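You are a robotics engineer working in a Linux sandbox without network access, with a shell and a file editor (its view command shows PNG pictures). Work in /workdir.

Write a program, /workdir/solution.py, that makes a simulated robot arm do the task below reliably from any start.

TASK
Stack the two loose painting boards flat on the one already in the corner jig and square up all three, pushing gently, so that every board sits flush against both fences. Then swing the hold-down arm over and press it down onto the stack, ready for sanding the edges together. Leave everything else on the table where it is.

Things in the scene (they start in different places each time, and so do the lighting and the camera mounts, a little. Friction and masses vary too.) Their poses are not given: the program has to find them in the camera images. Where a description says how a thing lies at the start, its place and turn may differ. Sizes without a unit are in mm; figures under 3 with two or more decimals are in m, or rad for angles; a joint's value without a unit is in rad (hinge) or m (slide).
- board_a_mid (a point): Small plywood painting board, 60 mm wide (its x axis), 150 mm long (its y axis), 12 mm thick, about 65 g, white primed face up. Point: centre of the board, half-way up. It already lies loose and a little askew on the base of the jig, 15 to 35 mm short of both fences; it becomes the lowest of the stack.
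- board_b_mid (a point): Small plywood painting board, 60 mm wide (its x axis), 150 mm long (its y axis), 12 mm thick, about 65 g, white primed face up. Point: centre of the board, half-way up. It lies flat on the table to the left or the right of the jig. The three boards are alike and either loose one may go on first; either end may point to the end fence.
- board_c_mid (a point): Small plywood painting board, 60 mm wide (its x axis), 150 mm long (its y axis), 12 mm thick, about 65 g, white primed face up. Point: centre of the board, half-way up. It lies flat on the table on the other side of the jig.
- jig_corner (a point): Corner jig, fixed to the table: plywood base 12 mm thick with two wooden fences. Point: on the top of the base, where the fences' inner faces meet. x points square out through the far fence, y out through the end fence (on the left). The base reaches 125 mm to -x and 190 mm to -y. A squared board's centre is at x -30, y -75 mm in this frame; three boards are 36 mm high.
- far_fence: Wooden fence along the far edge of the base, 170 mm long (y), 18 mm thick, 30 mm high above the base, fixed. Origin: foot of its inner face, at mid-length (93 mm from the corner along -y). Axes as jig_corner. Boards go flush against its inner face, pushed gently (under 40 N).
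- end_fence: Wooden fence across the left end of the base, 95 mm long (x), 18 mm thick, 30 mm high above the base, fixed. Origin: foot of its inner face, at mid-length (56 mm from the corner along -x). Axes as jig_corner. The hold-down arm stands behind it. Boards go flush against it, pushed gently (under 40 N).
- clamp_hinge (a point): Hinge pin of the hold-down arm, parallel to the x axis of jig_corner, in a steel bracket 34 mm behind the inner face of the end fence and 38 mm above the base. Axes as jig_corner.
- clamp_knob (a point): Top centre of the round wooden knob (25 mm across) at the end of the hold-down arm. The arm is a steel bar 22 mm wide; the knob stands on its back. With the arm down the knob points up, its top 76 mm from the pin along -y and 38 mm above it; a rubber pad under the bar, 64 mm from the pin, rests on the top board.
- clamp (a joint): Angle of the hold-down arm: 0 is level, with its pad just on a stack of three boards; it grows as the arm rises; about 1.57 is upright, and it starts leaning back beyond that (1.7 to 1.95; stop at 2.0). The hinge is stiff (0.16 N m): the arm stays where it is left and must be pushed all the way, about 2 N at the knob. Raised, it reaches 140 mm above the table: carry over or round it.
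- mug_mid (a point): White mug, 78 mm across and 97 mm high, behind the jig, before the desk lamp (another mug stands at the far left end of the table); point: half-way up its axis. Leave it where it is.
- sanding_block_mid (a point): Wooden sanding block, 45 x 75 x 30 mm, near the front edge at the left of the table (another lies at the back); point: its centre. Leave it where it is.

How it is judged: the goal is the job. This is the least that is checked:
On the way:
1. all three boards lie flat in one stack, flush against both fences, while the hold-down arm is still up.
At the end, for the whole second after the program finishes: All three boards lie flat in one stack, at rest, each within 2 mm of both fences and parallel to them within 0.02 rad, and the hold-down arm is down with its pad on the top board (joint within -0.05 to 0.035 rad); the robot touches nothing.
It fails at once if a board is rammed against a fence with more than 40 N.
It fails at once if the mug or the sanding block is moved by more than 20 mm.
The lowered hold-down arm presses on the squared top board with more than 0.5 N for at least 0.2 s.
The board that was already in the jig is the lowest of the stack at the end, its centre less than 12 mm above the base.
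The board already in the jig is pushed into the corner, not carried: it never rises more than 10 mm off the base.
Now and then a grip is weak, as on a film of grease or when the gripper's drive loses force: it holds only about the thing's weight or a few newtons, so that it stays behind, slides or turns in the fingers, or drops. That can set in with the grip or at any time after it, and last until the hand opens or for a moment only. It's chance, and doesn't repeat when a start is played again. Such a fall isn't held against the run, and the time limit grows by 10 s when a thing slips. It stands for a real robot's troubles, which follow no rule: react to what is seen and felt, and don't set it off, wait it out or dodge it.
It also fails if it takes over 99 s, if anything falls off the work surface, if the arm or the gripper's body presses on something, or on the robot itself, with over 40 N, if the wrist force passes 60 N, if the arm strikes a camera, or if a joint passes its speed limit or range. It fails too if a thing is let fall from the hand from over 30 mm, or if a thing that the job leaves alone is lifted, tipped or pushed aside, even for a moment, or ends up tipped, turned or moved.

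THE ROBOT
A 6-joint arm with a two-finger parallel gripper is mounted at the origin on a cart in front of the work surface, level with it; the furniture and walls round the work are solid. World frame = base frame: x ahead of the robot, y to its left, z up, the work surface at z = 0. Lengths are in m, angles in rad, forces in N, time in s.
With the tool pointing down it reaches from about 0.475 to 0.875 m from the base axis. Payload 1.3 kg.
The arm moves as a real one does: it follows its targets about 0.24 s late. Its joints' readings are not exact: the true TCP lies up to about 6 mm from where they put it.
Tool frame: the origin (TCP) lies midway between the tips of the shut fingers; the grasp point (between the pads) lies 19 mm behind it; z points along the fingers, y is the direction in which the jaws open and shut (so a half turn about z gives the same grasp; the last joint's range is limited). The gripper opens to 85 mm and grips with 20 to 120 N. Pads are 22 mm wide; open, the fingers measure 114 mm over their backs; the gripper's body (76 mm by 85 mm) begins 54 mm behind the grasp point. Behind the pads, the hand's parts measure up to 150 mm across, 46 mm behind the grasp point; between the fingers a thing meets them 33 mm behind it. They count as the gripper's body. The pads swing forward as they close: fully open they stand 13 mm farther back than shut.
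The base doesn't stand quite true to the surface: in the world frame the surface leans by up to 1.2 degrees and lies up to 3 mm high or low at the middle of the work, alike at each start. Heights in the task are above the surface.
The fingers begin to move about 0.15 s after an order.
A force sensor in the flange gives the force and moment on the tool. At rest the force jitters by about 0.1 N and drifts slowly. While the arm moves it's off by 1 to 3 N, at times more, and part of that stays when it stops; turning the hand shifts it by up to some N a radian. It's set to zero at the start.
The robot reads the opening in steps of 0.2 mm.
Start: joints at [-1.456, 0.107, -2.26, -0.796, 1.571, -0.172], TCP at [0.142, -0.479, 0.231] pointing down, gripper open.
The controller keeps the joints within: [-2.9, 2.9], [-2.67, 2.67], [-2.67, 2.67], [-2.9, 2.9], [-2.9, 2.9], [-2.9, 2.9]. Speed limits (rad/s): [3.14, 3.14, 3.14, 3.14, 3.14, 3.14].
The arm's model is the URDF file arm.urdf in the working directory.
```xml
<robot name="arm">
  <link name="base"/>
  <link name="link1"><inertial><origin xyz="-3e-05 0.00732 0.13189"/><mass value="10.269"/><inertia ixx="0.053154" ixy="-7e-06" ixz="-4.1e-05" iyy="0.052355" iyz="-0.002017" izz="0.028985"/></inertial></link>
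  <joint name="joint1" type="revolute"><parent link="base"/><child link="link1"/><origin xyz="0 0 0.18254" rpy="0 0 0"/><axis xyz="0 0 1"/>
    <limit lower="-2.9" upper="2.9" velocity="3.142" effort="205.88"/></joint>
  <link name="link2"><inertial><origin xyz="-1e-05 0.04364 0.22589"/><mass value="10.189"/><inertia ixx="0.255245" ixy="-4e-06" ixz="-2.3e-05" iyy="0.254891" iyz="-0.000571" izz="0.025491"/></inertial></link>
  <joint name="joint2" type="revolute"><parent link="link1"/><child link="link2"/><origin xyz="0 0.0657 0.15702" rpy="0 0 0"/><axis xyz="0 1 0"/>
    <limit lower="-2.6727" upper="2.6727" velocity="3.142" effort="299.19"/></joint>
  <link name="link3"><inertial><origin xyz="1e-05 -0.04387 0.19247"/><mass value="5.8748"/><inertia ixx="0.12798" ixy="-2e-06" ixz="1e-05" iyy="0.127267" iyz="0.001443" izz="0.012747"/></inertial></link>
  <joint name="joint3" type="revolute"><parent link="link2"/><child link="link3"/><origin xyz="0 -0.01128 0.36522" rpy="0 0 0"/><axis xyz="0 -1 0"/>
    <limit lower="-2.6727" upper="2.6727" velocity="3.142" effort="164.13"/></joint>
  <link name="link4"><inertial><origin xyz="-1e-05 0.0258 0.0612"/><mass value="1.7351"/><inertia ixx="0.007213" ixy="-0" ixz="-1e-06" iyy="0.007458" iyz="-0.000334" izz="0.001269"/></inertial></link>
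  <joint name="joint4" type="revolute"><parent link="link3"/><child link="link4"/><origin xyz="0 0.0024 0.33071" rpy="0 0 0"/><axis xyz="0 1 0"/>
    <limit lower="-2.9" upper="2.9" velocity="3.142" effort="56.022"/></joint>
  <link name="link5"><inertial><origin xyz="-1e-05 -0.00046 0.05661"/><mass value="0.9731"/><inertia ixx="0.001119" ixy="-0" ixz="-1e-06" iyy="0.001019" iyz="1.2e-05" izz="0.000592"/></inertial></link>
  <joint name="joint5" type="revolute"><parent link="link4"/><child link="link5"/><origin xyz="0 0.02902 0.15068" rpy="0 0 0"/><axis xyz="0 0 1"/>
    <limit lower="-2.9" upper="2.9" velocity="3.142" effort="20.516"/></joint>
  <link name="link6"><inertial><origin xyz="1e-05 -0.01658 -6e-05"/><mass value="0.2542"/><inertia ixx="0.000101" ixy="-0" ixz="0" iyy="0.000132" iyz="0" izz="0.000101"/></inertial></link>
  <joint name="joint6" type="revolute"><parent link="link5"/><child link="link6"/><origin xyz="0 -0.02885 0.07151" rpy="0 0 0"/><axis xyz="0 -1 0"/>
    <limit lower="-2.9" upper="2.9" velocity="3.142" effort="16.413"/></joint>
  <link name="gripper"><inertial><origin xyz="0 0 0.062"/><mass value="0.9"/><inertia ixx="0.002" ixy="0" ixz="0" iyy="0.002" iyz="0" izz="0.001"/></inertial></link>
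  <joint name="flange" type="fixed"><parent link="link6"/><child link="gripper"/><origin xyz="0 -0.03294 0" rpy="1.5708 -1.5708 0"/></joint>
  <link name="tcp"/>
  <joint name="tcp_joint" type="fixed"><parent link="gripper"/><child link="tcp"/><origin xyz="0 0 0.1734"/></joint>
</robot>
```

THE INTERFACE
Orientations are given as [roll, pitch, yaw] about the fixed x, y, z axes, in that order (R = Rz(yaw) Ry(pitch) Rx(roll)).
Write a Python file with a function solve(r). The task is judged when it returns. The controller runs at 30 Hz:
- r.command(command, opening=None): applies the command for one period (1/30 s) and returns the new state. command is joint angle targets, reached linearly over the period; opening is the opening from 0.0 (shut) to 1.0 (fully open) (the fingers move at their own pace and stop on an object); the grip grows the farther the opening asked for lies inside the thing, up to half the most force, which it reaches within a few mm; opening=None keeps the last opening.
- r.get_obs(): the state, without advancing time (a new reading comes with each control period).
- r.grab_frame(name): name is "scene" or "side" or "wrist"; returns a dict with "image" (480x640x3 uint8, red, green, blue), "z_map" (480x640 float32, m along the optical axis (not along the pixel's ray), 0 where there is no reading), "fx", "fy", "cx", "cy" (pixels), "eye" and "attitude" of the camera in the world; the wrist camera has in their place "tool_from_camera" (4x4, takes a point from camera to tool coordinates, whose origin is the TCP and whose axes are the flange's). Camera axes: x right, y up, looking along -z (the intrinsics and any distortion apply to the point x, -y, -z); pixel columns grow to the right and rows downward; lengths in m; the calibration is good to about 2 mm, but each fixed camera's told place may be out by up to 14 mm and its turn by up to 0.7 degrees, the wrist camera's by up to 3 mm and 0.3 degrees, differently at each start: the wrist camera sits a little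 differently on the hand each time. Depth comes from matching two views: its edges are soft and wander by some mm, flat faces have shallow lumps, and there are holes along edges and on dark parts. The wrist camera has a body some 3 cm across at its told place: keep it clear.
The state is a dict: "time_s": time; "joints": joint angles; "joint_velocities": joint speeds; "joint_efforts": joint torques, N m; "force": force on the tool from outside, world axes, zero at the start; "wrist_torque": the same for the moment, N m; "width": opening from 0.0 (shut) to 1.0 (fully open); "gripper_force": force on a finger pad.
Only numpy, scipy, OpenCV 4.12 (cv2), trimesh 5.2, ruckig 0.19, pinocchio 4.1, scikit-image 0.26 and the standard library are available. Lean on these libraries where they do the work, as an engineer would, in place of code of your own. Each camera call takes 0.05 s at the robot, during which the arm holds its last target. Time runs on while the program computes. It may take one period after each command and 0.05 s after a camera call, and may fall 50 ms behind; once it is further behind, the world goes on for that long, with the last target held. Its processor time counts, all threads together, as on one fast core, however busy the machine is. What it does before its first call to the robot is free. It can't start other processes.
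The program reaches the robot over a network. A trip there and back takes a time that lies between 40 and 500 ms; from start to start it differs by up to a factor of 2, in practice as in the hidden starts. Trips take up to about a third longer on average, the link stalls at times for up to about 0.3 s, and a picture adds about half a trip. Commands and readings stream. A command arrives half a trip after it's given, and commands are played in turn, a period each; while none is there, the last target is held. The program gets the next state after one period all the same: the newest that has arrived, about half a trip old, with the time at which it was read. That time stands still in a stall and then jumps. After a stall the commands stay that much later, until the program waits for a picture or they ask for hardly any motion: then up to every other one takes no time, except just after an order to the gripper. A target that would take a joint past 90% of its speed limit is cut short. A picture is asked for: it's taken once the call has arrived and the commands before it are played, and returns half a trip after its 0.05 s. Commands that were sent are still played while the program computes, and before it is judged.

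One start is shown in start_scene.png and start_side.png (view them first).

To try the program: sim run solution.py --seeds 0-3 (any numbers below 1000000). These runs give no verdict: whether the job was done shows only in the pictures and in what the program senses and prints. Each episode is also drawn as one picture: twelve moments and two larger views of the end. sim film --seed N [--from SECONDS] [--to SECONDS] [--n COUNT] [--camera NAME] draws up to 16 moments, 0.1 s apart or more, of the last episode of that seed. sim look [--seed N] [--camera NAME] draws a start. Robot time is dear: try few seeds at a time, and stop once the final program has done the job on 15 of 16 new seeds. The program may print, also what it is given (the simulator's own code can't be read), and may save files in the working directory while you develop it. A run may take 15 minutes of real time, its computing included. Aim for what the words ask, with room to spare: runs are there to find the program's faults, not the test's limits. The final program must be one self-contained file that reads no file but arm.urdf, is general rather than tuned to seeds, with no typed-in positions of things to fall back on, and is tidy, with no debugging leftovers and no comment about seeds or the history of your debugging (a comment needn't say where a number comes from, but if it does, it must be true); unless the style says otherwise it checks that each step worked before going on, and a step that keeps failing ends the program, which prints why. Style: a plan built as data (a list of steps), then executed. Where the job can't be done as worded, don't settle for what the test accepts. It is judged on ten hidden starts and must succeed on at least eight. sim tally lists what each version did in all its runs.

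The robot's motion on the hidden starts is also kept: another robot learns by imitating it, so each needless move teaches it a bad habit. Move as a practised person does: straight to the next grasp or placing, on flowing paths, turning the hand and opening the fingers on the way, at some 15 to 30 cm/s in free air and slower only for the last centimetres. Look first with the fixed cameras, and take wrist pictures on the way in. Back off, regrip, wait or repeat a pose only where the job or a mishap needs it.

View /workdir/start_scene.png

View /workdir/start_side.png

```bash
cd /workdir; ls -la; sim --help; cat arm.urdf | head -60; nproc; python -V
```

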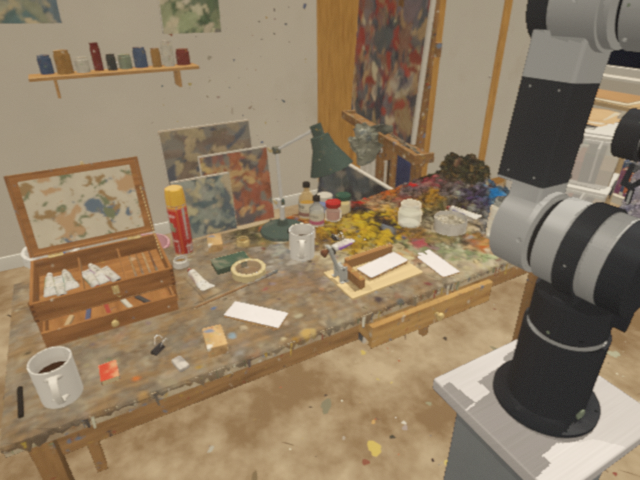

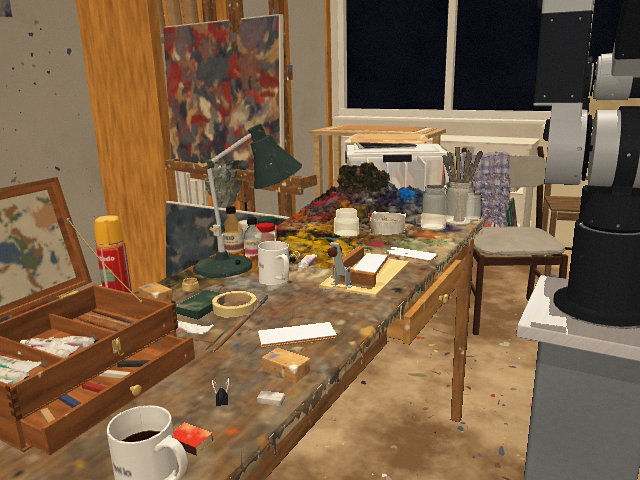

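```text
total 960
drwxr-xr-x  3 agent agent   4096 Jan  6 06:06 .
drwxr-xr-x 23 root  root    4096 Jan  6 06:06 ..
-rw-r--r--  1 agent agent   3071 Jan  1  1970 arm.urdf
drwxr-xr-x  2 agent agent   4096 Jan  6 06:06 pics
-rw-r--r--  1 agent agent 429244 Jan  1  1970 start_scene.png
-rw-r--r--  1 agent agent 535042 Jan  1  1970 start_side.png
usage: sim [-h] {run,look,film,tally} ...

positional arguments:
  {run,look,film,tally}

options:
  -h, --help            show this help message and exit
<robot name="arm">
  <link name="base"/>
  <link name="link1"><inertial><origin xyz="-3e-05 0.00732 0.13189"/><mass value="10.269"/><inertia ixx="0.053154" ixy="-7e-06" ixz="-4.1e-05" iyy="0.052355" iyz="-0.002017" izz="0.028985"/></inertial></link>
  <joint name="joint1" type="revolute"><parent link="base"/><child link="link1"/><origin xyz="0 0 0.18254" rpy="0 0 0"/><axis xyz="0 0 1"/>
    <limit lower="-2.9" upper="2.9" velocity="3.142" effort="205.88"/></joint>
  <link name="link2"><inertial><origin xyz="-1e-05 0.04364 0.22589"/><mass value="10.189"/><inertia ixx="0.255245" ixy="-4e-06" ixz="-2.3e-05" iyy="0.254891" iyz="-0.000571" izz="0.025491"/></inertial></link>
  <joint name="joint2" type="revolute"><parent link="link1"/><child link="link2"/><origin xyz="0 0.0657 0.15702" rpy="0 0 0"/><axis xyz="0 1 0"/>
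    <limit lower="-2.6727" upper="2.6727" velocity="3.142" effort="299.19"/></joint>
  <link name="link3"><inertial><origin xyz="1e-05 -0.04387 0.19247"/><mass value="5.8748"/><inertia ixx="0.12798" ixy="-2e-06" ixz="1e-05" iyy="0.127267" iyz="0.001443" izz="0.012747"/></inertial></link>
  <joint name="joint3" type="revolute"><parent link="link2"/><child link="link3"/><origin xyz="0 -0.01128 0.36522" rpy="0 0 0"/><axis xyz="0 -1 0"/>
    <limit lower="-2.6727" upper="2.6727" velocity="3.142" effort="164.13"/></joint>
  <link name="link4"><inertial><origin xyz="-1e-05 0.0258 0.0612"/><mass value="1.7351"/><inertia ixx="0.007213" ixy="-0" ixz="-1e-06" iyy="0.007458" iyz="-0.000334" izz="0.001269"/></inertial></link>
  <joint name="joint4" type="revolute"><parent link="link3"/><child link="link4"/><origin xyz="0 0.0024 0.33071" rpy="0 0 0"/><axis xyz="0 1 0"/>
    <limit lower="-2.9" upper="2.9" velocity="3.142" effort="56.022"/></joint>
  <link name="link5"><inertial><origin xyz="-1e-05 -0.00046 0.05661"/><mass value="0.9731"/><inertia ixx="0.001119" ixy="-0" ixz="-1e-06" iyy="0.001019" iyz="1.2e-05" izz="0.000592"/></inertial></link>
  <joint name="joint5" type="revolute"><parent link="link4"/><child link="link5"/><origin xyz="0 0.02902 0.15068" rpy="0 0 0"/><axis xyz="0 0 1"/>
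    <limit lower="-2.9" upper="2.9" velocity="3.142" effort="20.516"/></joint>
  <link name="link6"><inertial><origin xyz="1e-05 -0.01658 -6e-05"/><mass value="0.2542"/><inertia ixx="0.000101" ixy="-0" ixz="0" iyy="0.000132" iyz="0" izz="0.000101"/></inertial></link>
  <joint name="joint6" type="revolute"><parent link="link5"/><child link="link6"/><origin xyz="0 -0.02885 0.07151" rpy="0 0 0"/><axis xyz="0 -1 0"/>
    <limit lower="-2.9" upper="2.9" velocity="3.142" effort="16.413"/></joint>
  <link name="gripper"><inertial><origin xyz="0 0 0.062"/><mass value="0.9"/><inertia ixx="0.002" ixy="0" ixz="0" iyy="0.002" iyz="0" izz="0.001"/></inertial></link>
  <joint name="flange" type="fixed"><parent link="link6"/><child link="gripper"/><origin xyz="0 -0.03294 0" rpy="1.5708 -1.5708 0"/></joint>
  <link name="tcp"/>
  <joint name="tcp_joint" type="fixed"><parent link="gripper"/><child link="tcp"/><origin xyz="0 0 0.1734"/></joint>
</robot>4
Python 3.13.15
```

```bash
cd /workdir; sim run --help; sim look --help; sim film --help; sim tally --help; ls pics; sim look --seed 1; sim look --seed 2 --camera wrist; ls pics
```

```text
usage: sim run [-h] [--seeds SEEDS] [--film] program

positional arguments:
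  program

options:
  -h, --help     show this help message and exit
  --seeds SEEDS
  --film
usage: sim look [-h] [--seed SEED] [--camera CAMERA]

options:
  -h, --help       show this help message and exit
  --seed SEED
  --camera CAMERA
usage: sim film [-h] [--seed SEED] [--from START] [--to STOP] [--n N]
                [--camera CAMERA]

options:
  -h, --help       show this help message and exit
  --seed SEED
  --from START
  --to STOP
  --n N
  --camera CAMERA
usage: sim tally [-h] [program]

positional arguments:
  program

options:
  -h, --help  show this help message and exit
picture: /workdir/pics/look_1.png
picture: /workdir/pics/look_2.png
look_1.png
look_2.png
```

View /workdir/pics/look_1.png

View /workdir/pics/look_2.png

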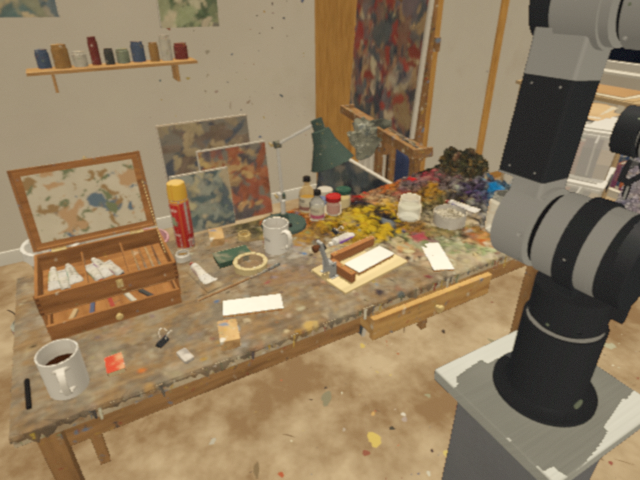

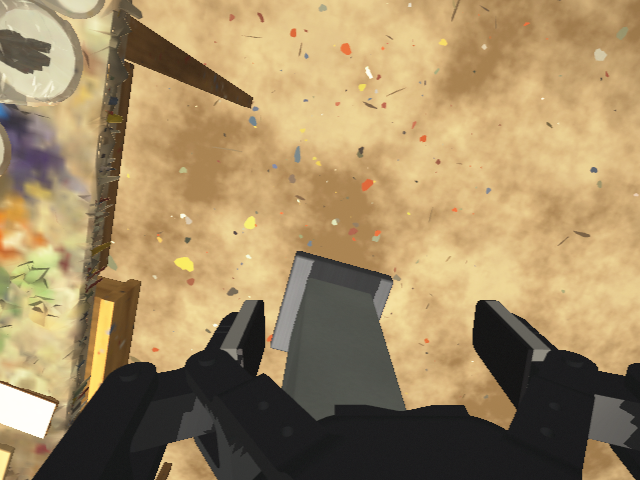

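```bash
cd /workdir; mkdir -p data dev; cat > dev/probe0.py <<'E'
import pickle, time, os, numpy as np
def solve(r):
    o=r.get_obs(); print(o)
    d={'obs':o}
    for n in ('scene','side','wrist'):
        d[n]=r.grab_frame(n); print(n, r.get_obs()['time_s'], {k:v for k,v in d[n].items() if k not in('image','z_map')})
    k=len([f for f in os.listdir('/workdir/data') if f.startswith('s0_')])
    pickle.dump(d,open(f'/workdir/data/s0_{k}_{os.getpid()}.pkl','wb'))
E
sim run dev/probe0.py --seeds 0-5; ls data pics
```

```text
seed 0: ran (1.8 s)
  peaks (forces smoothed over 0.04 s; joint_speed as a share of its limit): {'wrist_N': 0.02, 'joint_speed': 0.0}
  printed:
    {'time_s': 0.0, 'joints': array([-1.45545523,  0.11216085, -2.25964642, -0.79021117,  1.57081983,
           -0.17254285]), 'joint_velocities': array([ 0.0007233 , -0.0003192 , -0.00085716, -0.00033527, -0.00066881,
           -0.00020973]), 'joint_efforts': array([-1.88562427e-01, -2.88906407e+01,  2.50281000e+01, -5.49877458e+00,
           -8.11581029e-03,  1.22603197e-02]), 'force': array([0., 0., 0.]), 'wrist_torque': array([-4.09593247e-05, -5.76310784e-04,  3.48616387e-04]), 'gripper_force': 0.0, 'width': 0.9990632318501171}
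    scene 0.1333 {'fx': 450.53105049163526, 'fy': 450.53105049163526, 'cx': 322.8292103810679, 'cy': 238.44198576463708, 'eye': array([-0.36987768,  0.68846444,  0.73028625]), 'attitude': array([ 1.04466061,  0.03572597, -2.12061951])}
    side 0.2667 {'fx': 548.5411880999544, 'fy': 548.5411880999544, 'cx': 318.4700630769062, 'cy': 243.6119661337834, 'eye': array([-0.00350824,  1.2629182 ,  0.503354  ]), 'attitude': array([ 1.2538386 ,  0.01727274, -2.65479136])}
    wrist 0.4583 {'fx': 351.66017209315305, 'fy': 351.66017209315305, 'cx': 325.8500217491814, 'cy': 239.5054491419477, 'tool_from_camera': array([[-5.00933102e-04,  9.62784037e-01,  2.70271431e-01,
             6.85728426e-02],
           [ 9.99999798e-01,  5.88237910e-04, -2.42027315e-04,
            -1.66721036e-02],
           [-3.92003937e-04,  2.70271255e-01, -9.62784137e-01,
            -1.42363552e-01],
           [ 0.00000000e+00,  0.00000000e+00,  0.00000000e+00,
             1.00000000e+00]])}
seed 1: ran (2.04 s)
  peaks (forces smoothed over 0.04 s; joint_speed as a share of its limit): {'wrist_N': 0.02, 'joint_speed': 0.0}
  printed:
    {'time_s': 0.0, 'joints': array([-1.45543529,  0.11217913, -2.25967423, -0.79023102,  1.57082547,
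           -0.17249009]), 'joint_velocities': array([ 6.41108090e-05,  1.45480075e-04, -7.16566184e-04,  2.17867681e-05,
            1.16551222e-03,  6.22019842e-04]), 'joint_efforts': array([-1.81909825e-01, -2.89308690e+01,  2.50432835e+01, -5.49421869e+00,
            2.57843675e-02,  2.85573745e-02]), 'force': array([0., 0., 0.]), 'wrist_torque': array([0.00667977, 0.00445292, 0.00251701]), 'gripper_force': 0.0, 'width': 0.9990632318501171}
    scene 0.175 {'fx': 450.53105049163526, 'fy': 450.53105049163526, 'cx': 322.8292103810679, 'cy': 238.44198576463708, 'eye': array([-0.35023351,  0.70922509,  0.72550829]), 'attitude': array([ 1.05213705,  0.01688328, -2.08157289])}
    side 0.4333 {'fx': 548.5411880999544, 'fy': 548.5411880999544, 'cx': 318.4700630769062, 'cy': 243.6119661337834, 'eye': array([0.01423707, 1.26688479, 0.52759464]), 'attitude': array([ 1.23654477,  0.01022175, -2.67522199])}
    wrist 0.6833 {'fx': 351.66017209315305, 'fy': 351.66017209315305, 'cx': 325.8500217491814, 'cy': 239.5054491419477, 'tool_from_camera': array([[-5.00933102e-04,  9.62784037e-01,  2.70271431e-01,
             6.85728873e-02],
           [ 9.99999798e-01,  5.88237910e-04, -2.42027315e-04,
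            -1.66728028e-02],
           [-3.92003937e-04,  2.70271255e-01, -9.62784137e-01,
            -1.42362385e-01],
           [ 0.00000000e+00,  0.00000000e+00,  0.00000000e+00,
             1.00000000e+00]])}
seed 2: ran (2.06 s)
  peaks (forces smoothed over 0.04 s; joint_speed as a share of its limit): {'wrist_N': 0.02, 'joint_speed': 0.0}
  printed:
    {'time_s': 0.0, 'joints': array([-1.45540844,  0.11217982, -2.25966141, -0.79021303,  1.57080377,
           -0.17247409]), 'joint_velocities': array([-5.47618342e-05, -4.49676231e-04,  7.03622813e-04,  4.05391758e-04,
            7.03622656e-04, -9.10649493e-04]), 'joint_efforts': array([-1.88452219e-01, -2.89579108e+01,  2.50269011e+01, -5.49938616e+00,
           -5.33215091e-03, -2.21091324e-02]), 'force': array([0., 0., 0.]), 'wrist_torque': array([-0.00010254,  0.00097042,  0.00073179]), 'gripper_force': 0.0, 'width': 0.9990632318501171}
    scene 0.2417 {'fx': 450.53105049163526, 'fy': 450.53105049163526, 'cx': 322.8292103810679, 'cy': 238.44198576463708, 'eye': array([-0.3771079 ,  0.6946049 ,  0.73097779]), 'attitude': array([ 1.0442057 ,  0.01257629, -2.09091287])}
    side 0.475 {'fx': 548.5411880999544, 'fy': 548.5411880999544, 'cx': 318.4700630769062, 'cy': 243.6119661337834, 'eye': array([0.02153803, 1.26678841, 0.52411393]), 'attitude': array([ 1.24773478,  0.03618922, -2.64850877])}
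    wrist 0.7 {'fx': 351.66017209315305, 'fy': 351.66017209315305, 'cx': 325.8500217491814, 'cy': 239.5054491419477, 'tool_from_camera': array([[-5.00933102e-04,  9.62784037e-01,  2.70271431e-01,
             6.85740131e-02],
           [ 9.99999798e-01,  5.88237910e-04, -2.42027315e-04,
            -1.66743823e-02],
           [-3.92003937e-04,  2.70271255e-01, -9.62784137e-01,
            -1.42360655e-01],
           [ 0.00000000e+00,  0.00000000e+00,  0.00000000e+00,
             1.00000000e+00]])}
seed 3: ran (1.79 s)
  peaks (forces smoothed over 0.04 s; joint_speed as a share of its limit): {'wrist_N': 0.02, 'joint_speed': 0.0}
  printed:
    {'time_s': 0.0, 'joints': array([-1.45542778,  0.11217623, -2.25968133, -0.7902153 ,  1.57085231,
           -0.1725006 ]), 'joint_velocities': array([-2.11746299e-04,  4.53721157e-04,  2.01761708e-04,  5.95144400e-04,
           -6.22889215e-05, -6.86794793e-04]), 'joint_efforts': array([-2.14128555e-01, -2.90033439e+01,  2.50199898e+01, -5.46496863e+00,
            9.14439555e-03, -4.41021940e-03]), 'force': array([0., 0., 0.]), 'wrist_torque': array([-0.00525861,  0.00082364,  0.00400877]), 'gripper_force': 0.0, 'width': 0.9990632318501171}
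    scene 0.1167 {'fx': 450.53105049163526, 'fy': 450.53105049163526, 'cx': 322.8292103810679, 'cy': 238.44198576463708, 'eye': array([-0.36496406,  0.70804852,  0.73595872]), 'attitude': array([ 1.05556379, -0.01457339, -2.06732401])}
    side 0.2833 {'fx': 548.5411880999544, 'fy': 548.5411880999544, 'cx': 318.4700630769062, 'cy': 243.6119661337834, 'eye': array([-0.00411957,  1.26791931,  0.52215275]), 'attitude': array([ 1.24929419, -0.02304657, -2.62648286])}
    wrist 0.4583 {'fx': 351.66017209315305, 'fy': 351.66017209315305, 'cx': 325.8500217491814, 'cy': 239.5054491419477, 'tool_from_camera': array([[-5.00933102e-04,  9.62784037e-01,  2.70271431e-01,
             6.85734529e-02],
           [ 9.99999798e-01,  5.88237910e-04, -2.42027315e-04,
            -1.66728040e-02],
           [-3.92003937e-04,  2.70271255e-01, -9.62784137e-01,
            -1.42362871e-01],
           [ 0.00000000e+00,  0.00000000e+00,  0.00000000e+00,
             1.00000000e+00]])}
seed 4: ran (1.8 s)
  peaks (forces smoothed over 0.04 s; joint_speed as a share of its limit): {'wrist_N': 0.02, 'joint_speed': 0.0}
  printed:
    {'time_s': 0.0, 'joints': array([-1.45543059,  0.11217997, -2.25966704, -0.7901993 ,  1.57082963,
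           -0.17250196]), 'joint_velocities': array([ 1.42440949e-04,  2.03169626e-04, -1.73695302e-04, -3.64037154e-04,
           -3.13944116e-04,  1.70243517e-05]), 'joint_efforts': array([-1.93802324e-01, -2.89817135e+01,  2.50198524e+01, -5.48722049e+00,
           -3.27677331e-02, -1.67984471e-02]), 'force': array([0., 0., 0.]), 'wrist_torque': array([ 0.00093284, -0.00174471,  0.00816441]), 'gripper_force': 0.0, 'width': 0.9990632318501171}
    scene 0.1417 {'fx': 450.53105049163526, 'fy': 450.53105049163526, 'cx': 322.8292103810679, 'cy': 238.44198576463708, 'eye': array([-0.35937639,  0.71628665,  0.75435582]), 'attitude': array([ 1.03537550e+00, -5.68325210e-04, -2.09318474e+00])}
    side 0.2917 {'fx': 548.5411880999544, 'fy': 548.5411880999544, 'cx': 318.4700630769062, 'cy': 243.6119661337834, 'eye': array([0.00288264, 1.26539466, 0.52833989]), 'attitude': array([ 1.24879163, -0.02063359, -2.63538835])}
    wrist 0.4583 {'fx': 351.66017209315305, 'fy': 351.66017209315305, 'cx': 325.8500217491814, 'cy': 239.5054491419477, 'tool_from_camera': array([[-5.00933102e-04,  9.62784037e-01,  2.70271431e-01,
             6.85723931e-02],
           [ 9.99999798e-01,  5.88237910e-04, -2.42027315e-04,
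            -1.66725630e-02],
           [-3.92003937e-04,  2.70271255e-01, -9.62784137e-01,
            -1.42362372e-01],
           [ 0.00000000e+00,  0.00000000e+00,  0.00000000e+00,
             1.00000000e+00]])}
seed 5: ran (2.04 s)
  peaks (forces smoothed over 0.04 s; joint_speed as a share of its limit): {'wrist_N': 0.02, 'joint_speed': 0.0}
  printed:
    {'time_s': 0.0, 'joints': array([-1.45542628,  0.11215882, -2.25967223, -0.79024571,  1.57083342,
           -0.17252702]), 'joint_velocities': array([ 0.00050565,  0.00098347, -0.00036729, -0.00078934,  0.00041981,
           -0.00022471]), 'joint_efforts': array([-1.90767843e-01, -2.90379396e+01,  2.49891250e+01, -5.47308080e+00,
           -4.10015094e-02,  1.42716093e-02]), 'force': array([0., 0., 0.]), 'wrist_torque': array([-0.00785735, -0.00276352, -0.00067034]), 'gripper_force': 0.0, 'width': 0.9990632318501171}
    scene 0.1167 {'fx': 450.53105049163526, 'fy': 450.53105049163526, 'cx': 322.8292103810679, 'cy': 238.44198576463708, 'eye': array([-0.35915259,  0.72119658,  0.72851309]), 'attitude': array([ 1.07742514,  0.01494067, -2.08504548])}
    side 0.4917 {'fx': 548.5411880999544, 'fy': 548.5411880999544, 'cx': 318.4700630769062, 'cy': 243.6119661337834, 'eye': array([0.02081578, 1.25598423, 0.51784285]), 'attitude': array([ 1.23821789,  0.0304293 , -2.66227464])}
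    wrist 0.6833 {'fx': 351.66017209315305, 'fy': 351.66017209315305, 'cx': 325.8500217491814, 'cy': 239.5054491419477, 'tool_from_camera': array([[-5.00933102e-04,  9.62784037e-01,  2.70271431e-01,
             6.85740823e-02],
           [ 9.99999798e-01,  5.88237910e-04, -2.42027315e-04,
            -1.66739592e-02],
           [-3.92003937e-04,  2.70271255e-01, -9.62784137e-01,
            -1.42361435e-01],
           [ 0.00000000e+00,  0.00000000e+00,  0.00000000e+00,
             1.00000000e+00]])}
6 run
data:
s0_0_998.pkl
s0_1_997.pkl
s0_2_1000.pkl
s0_3_995.pkl
s0_4_1028.pkl
s0_5_1031.pkl

pics:
look_1.png
look_2.png
```

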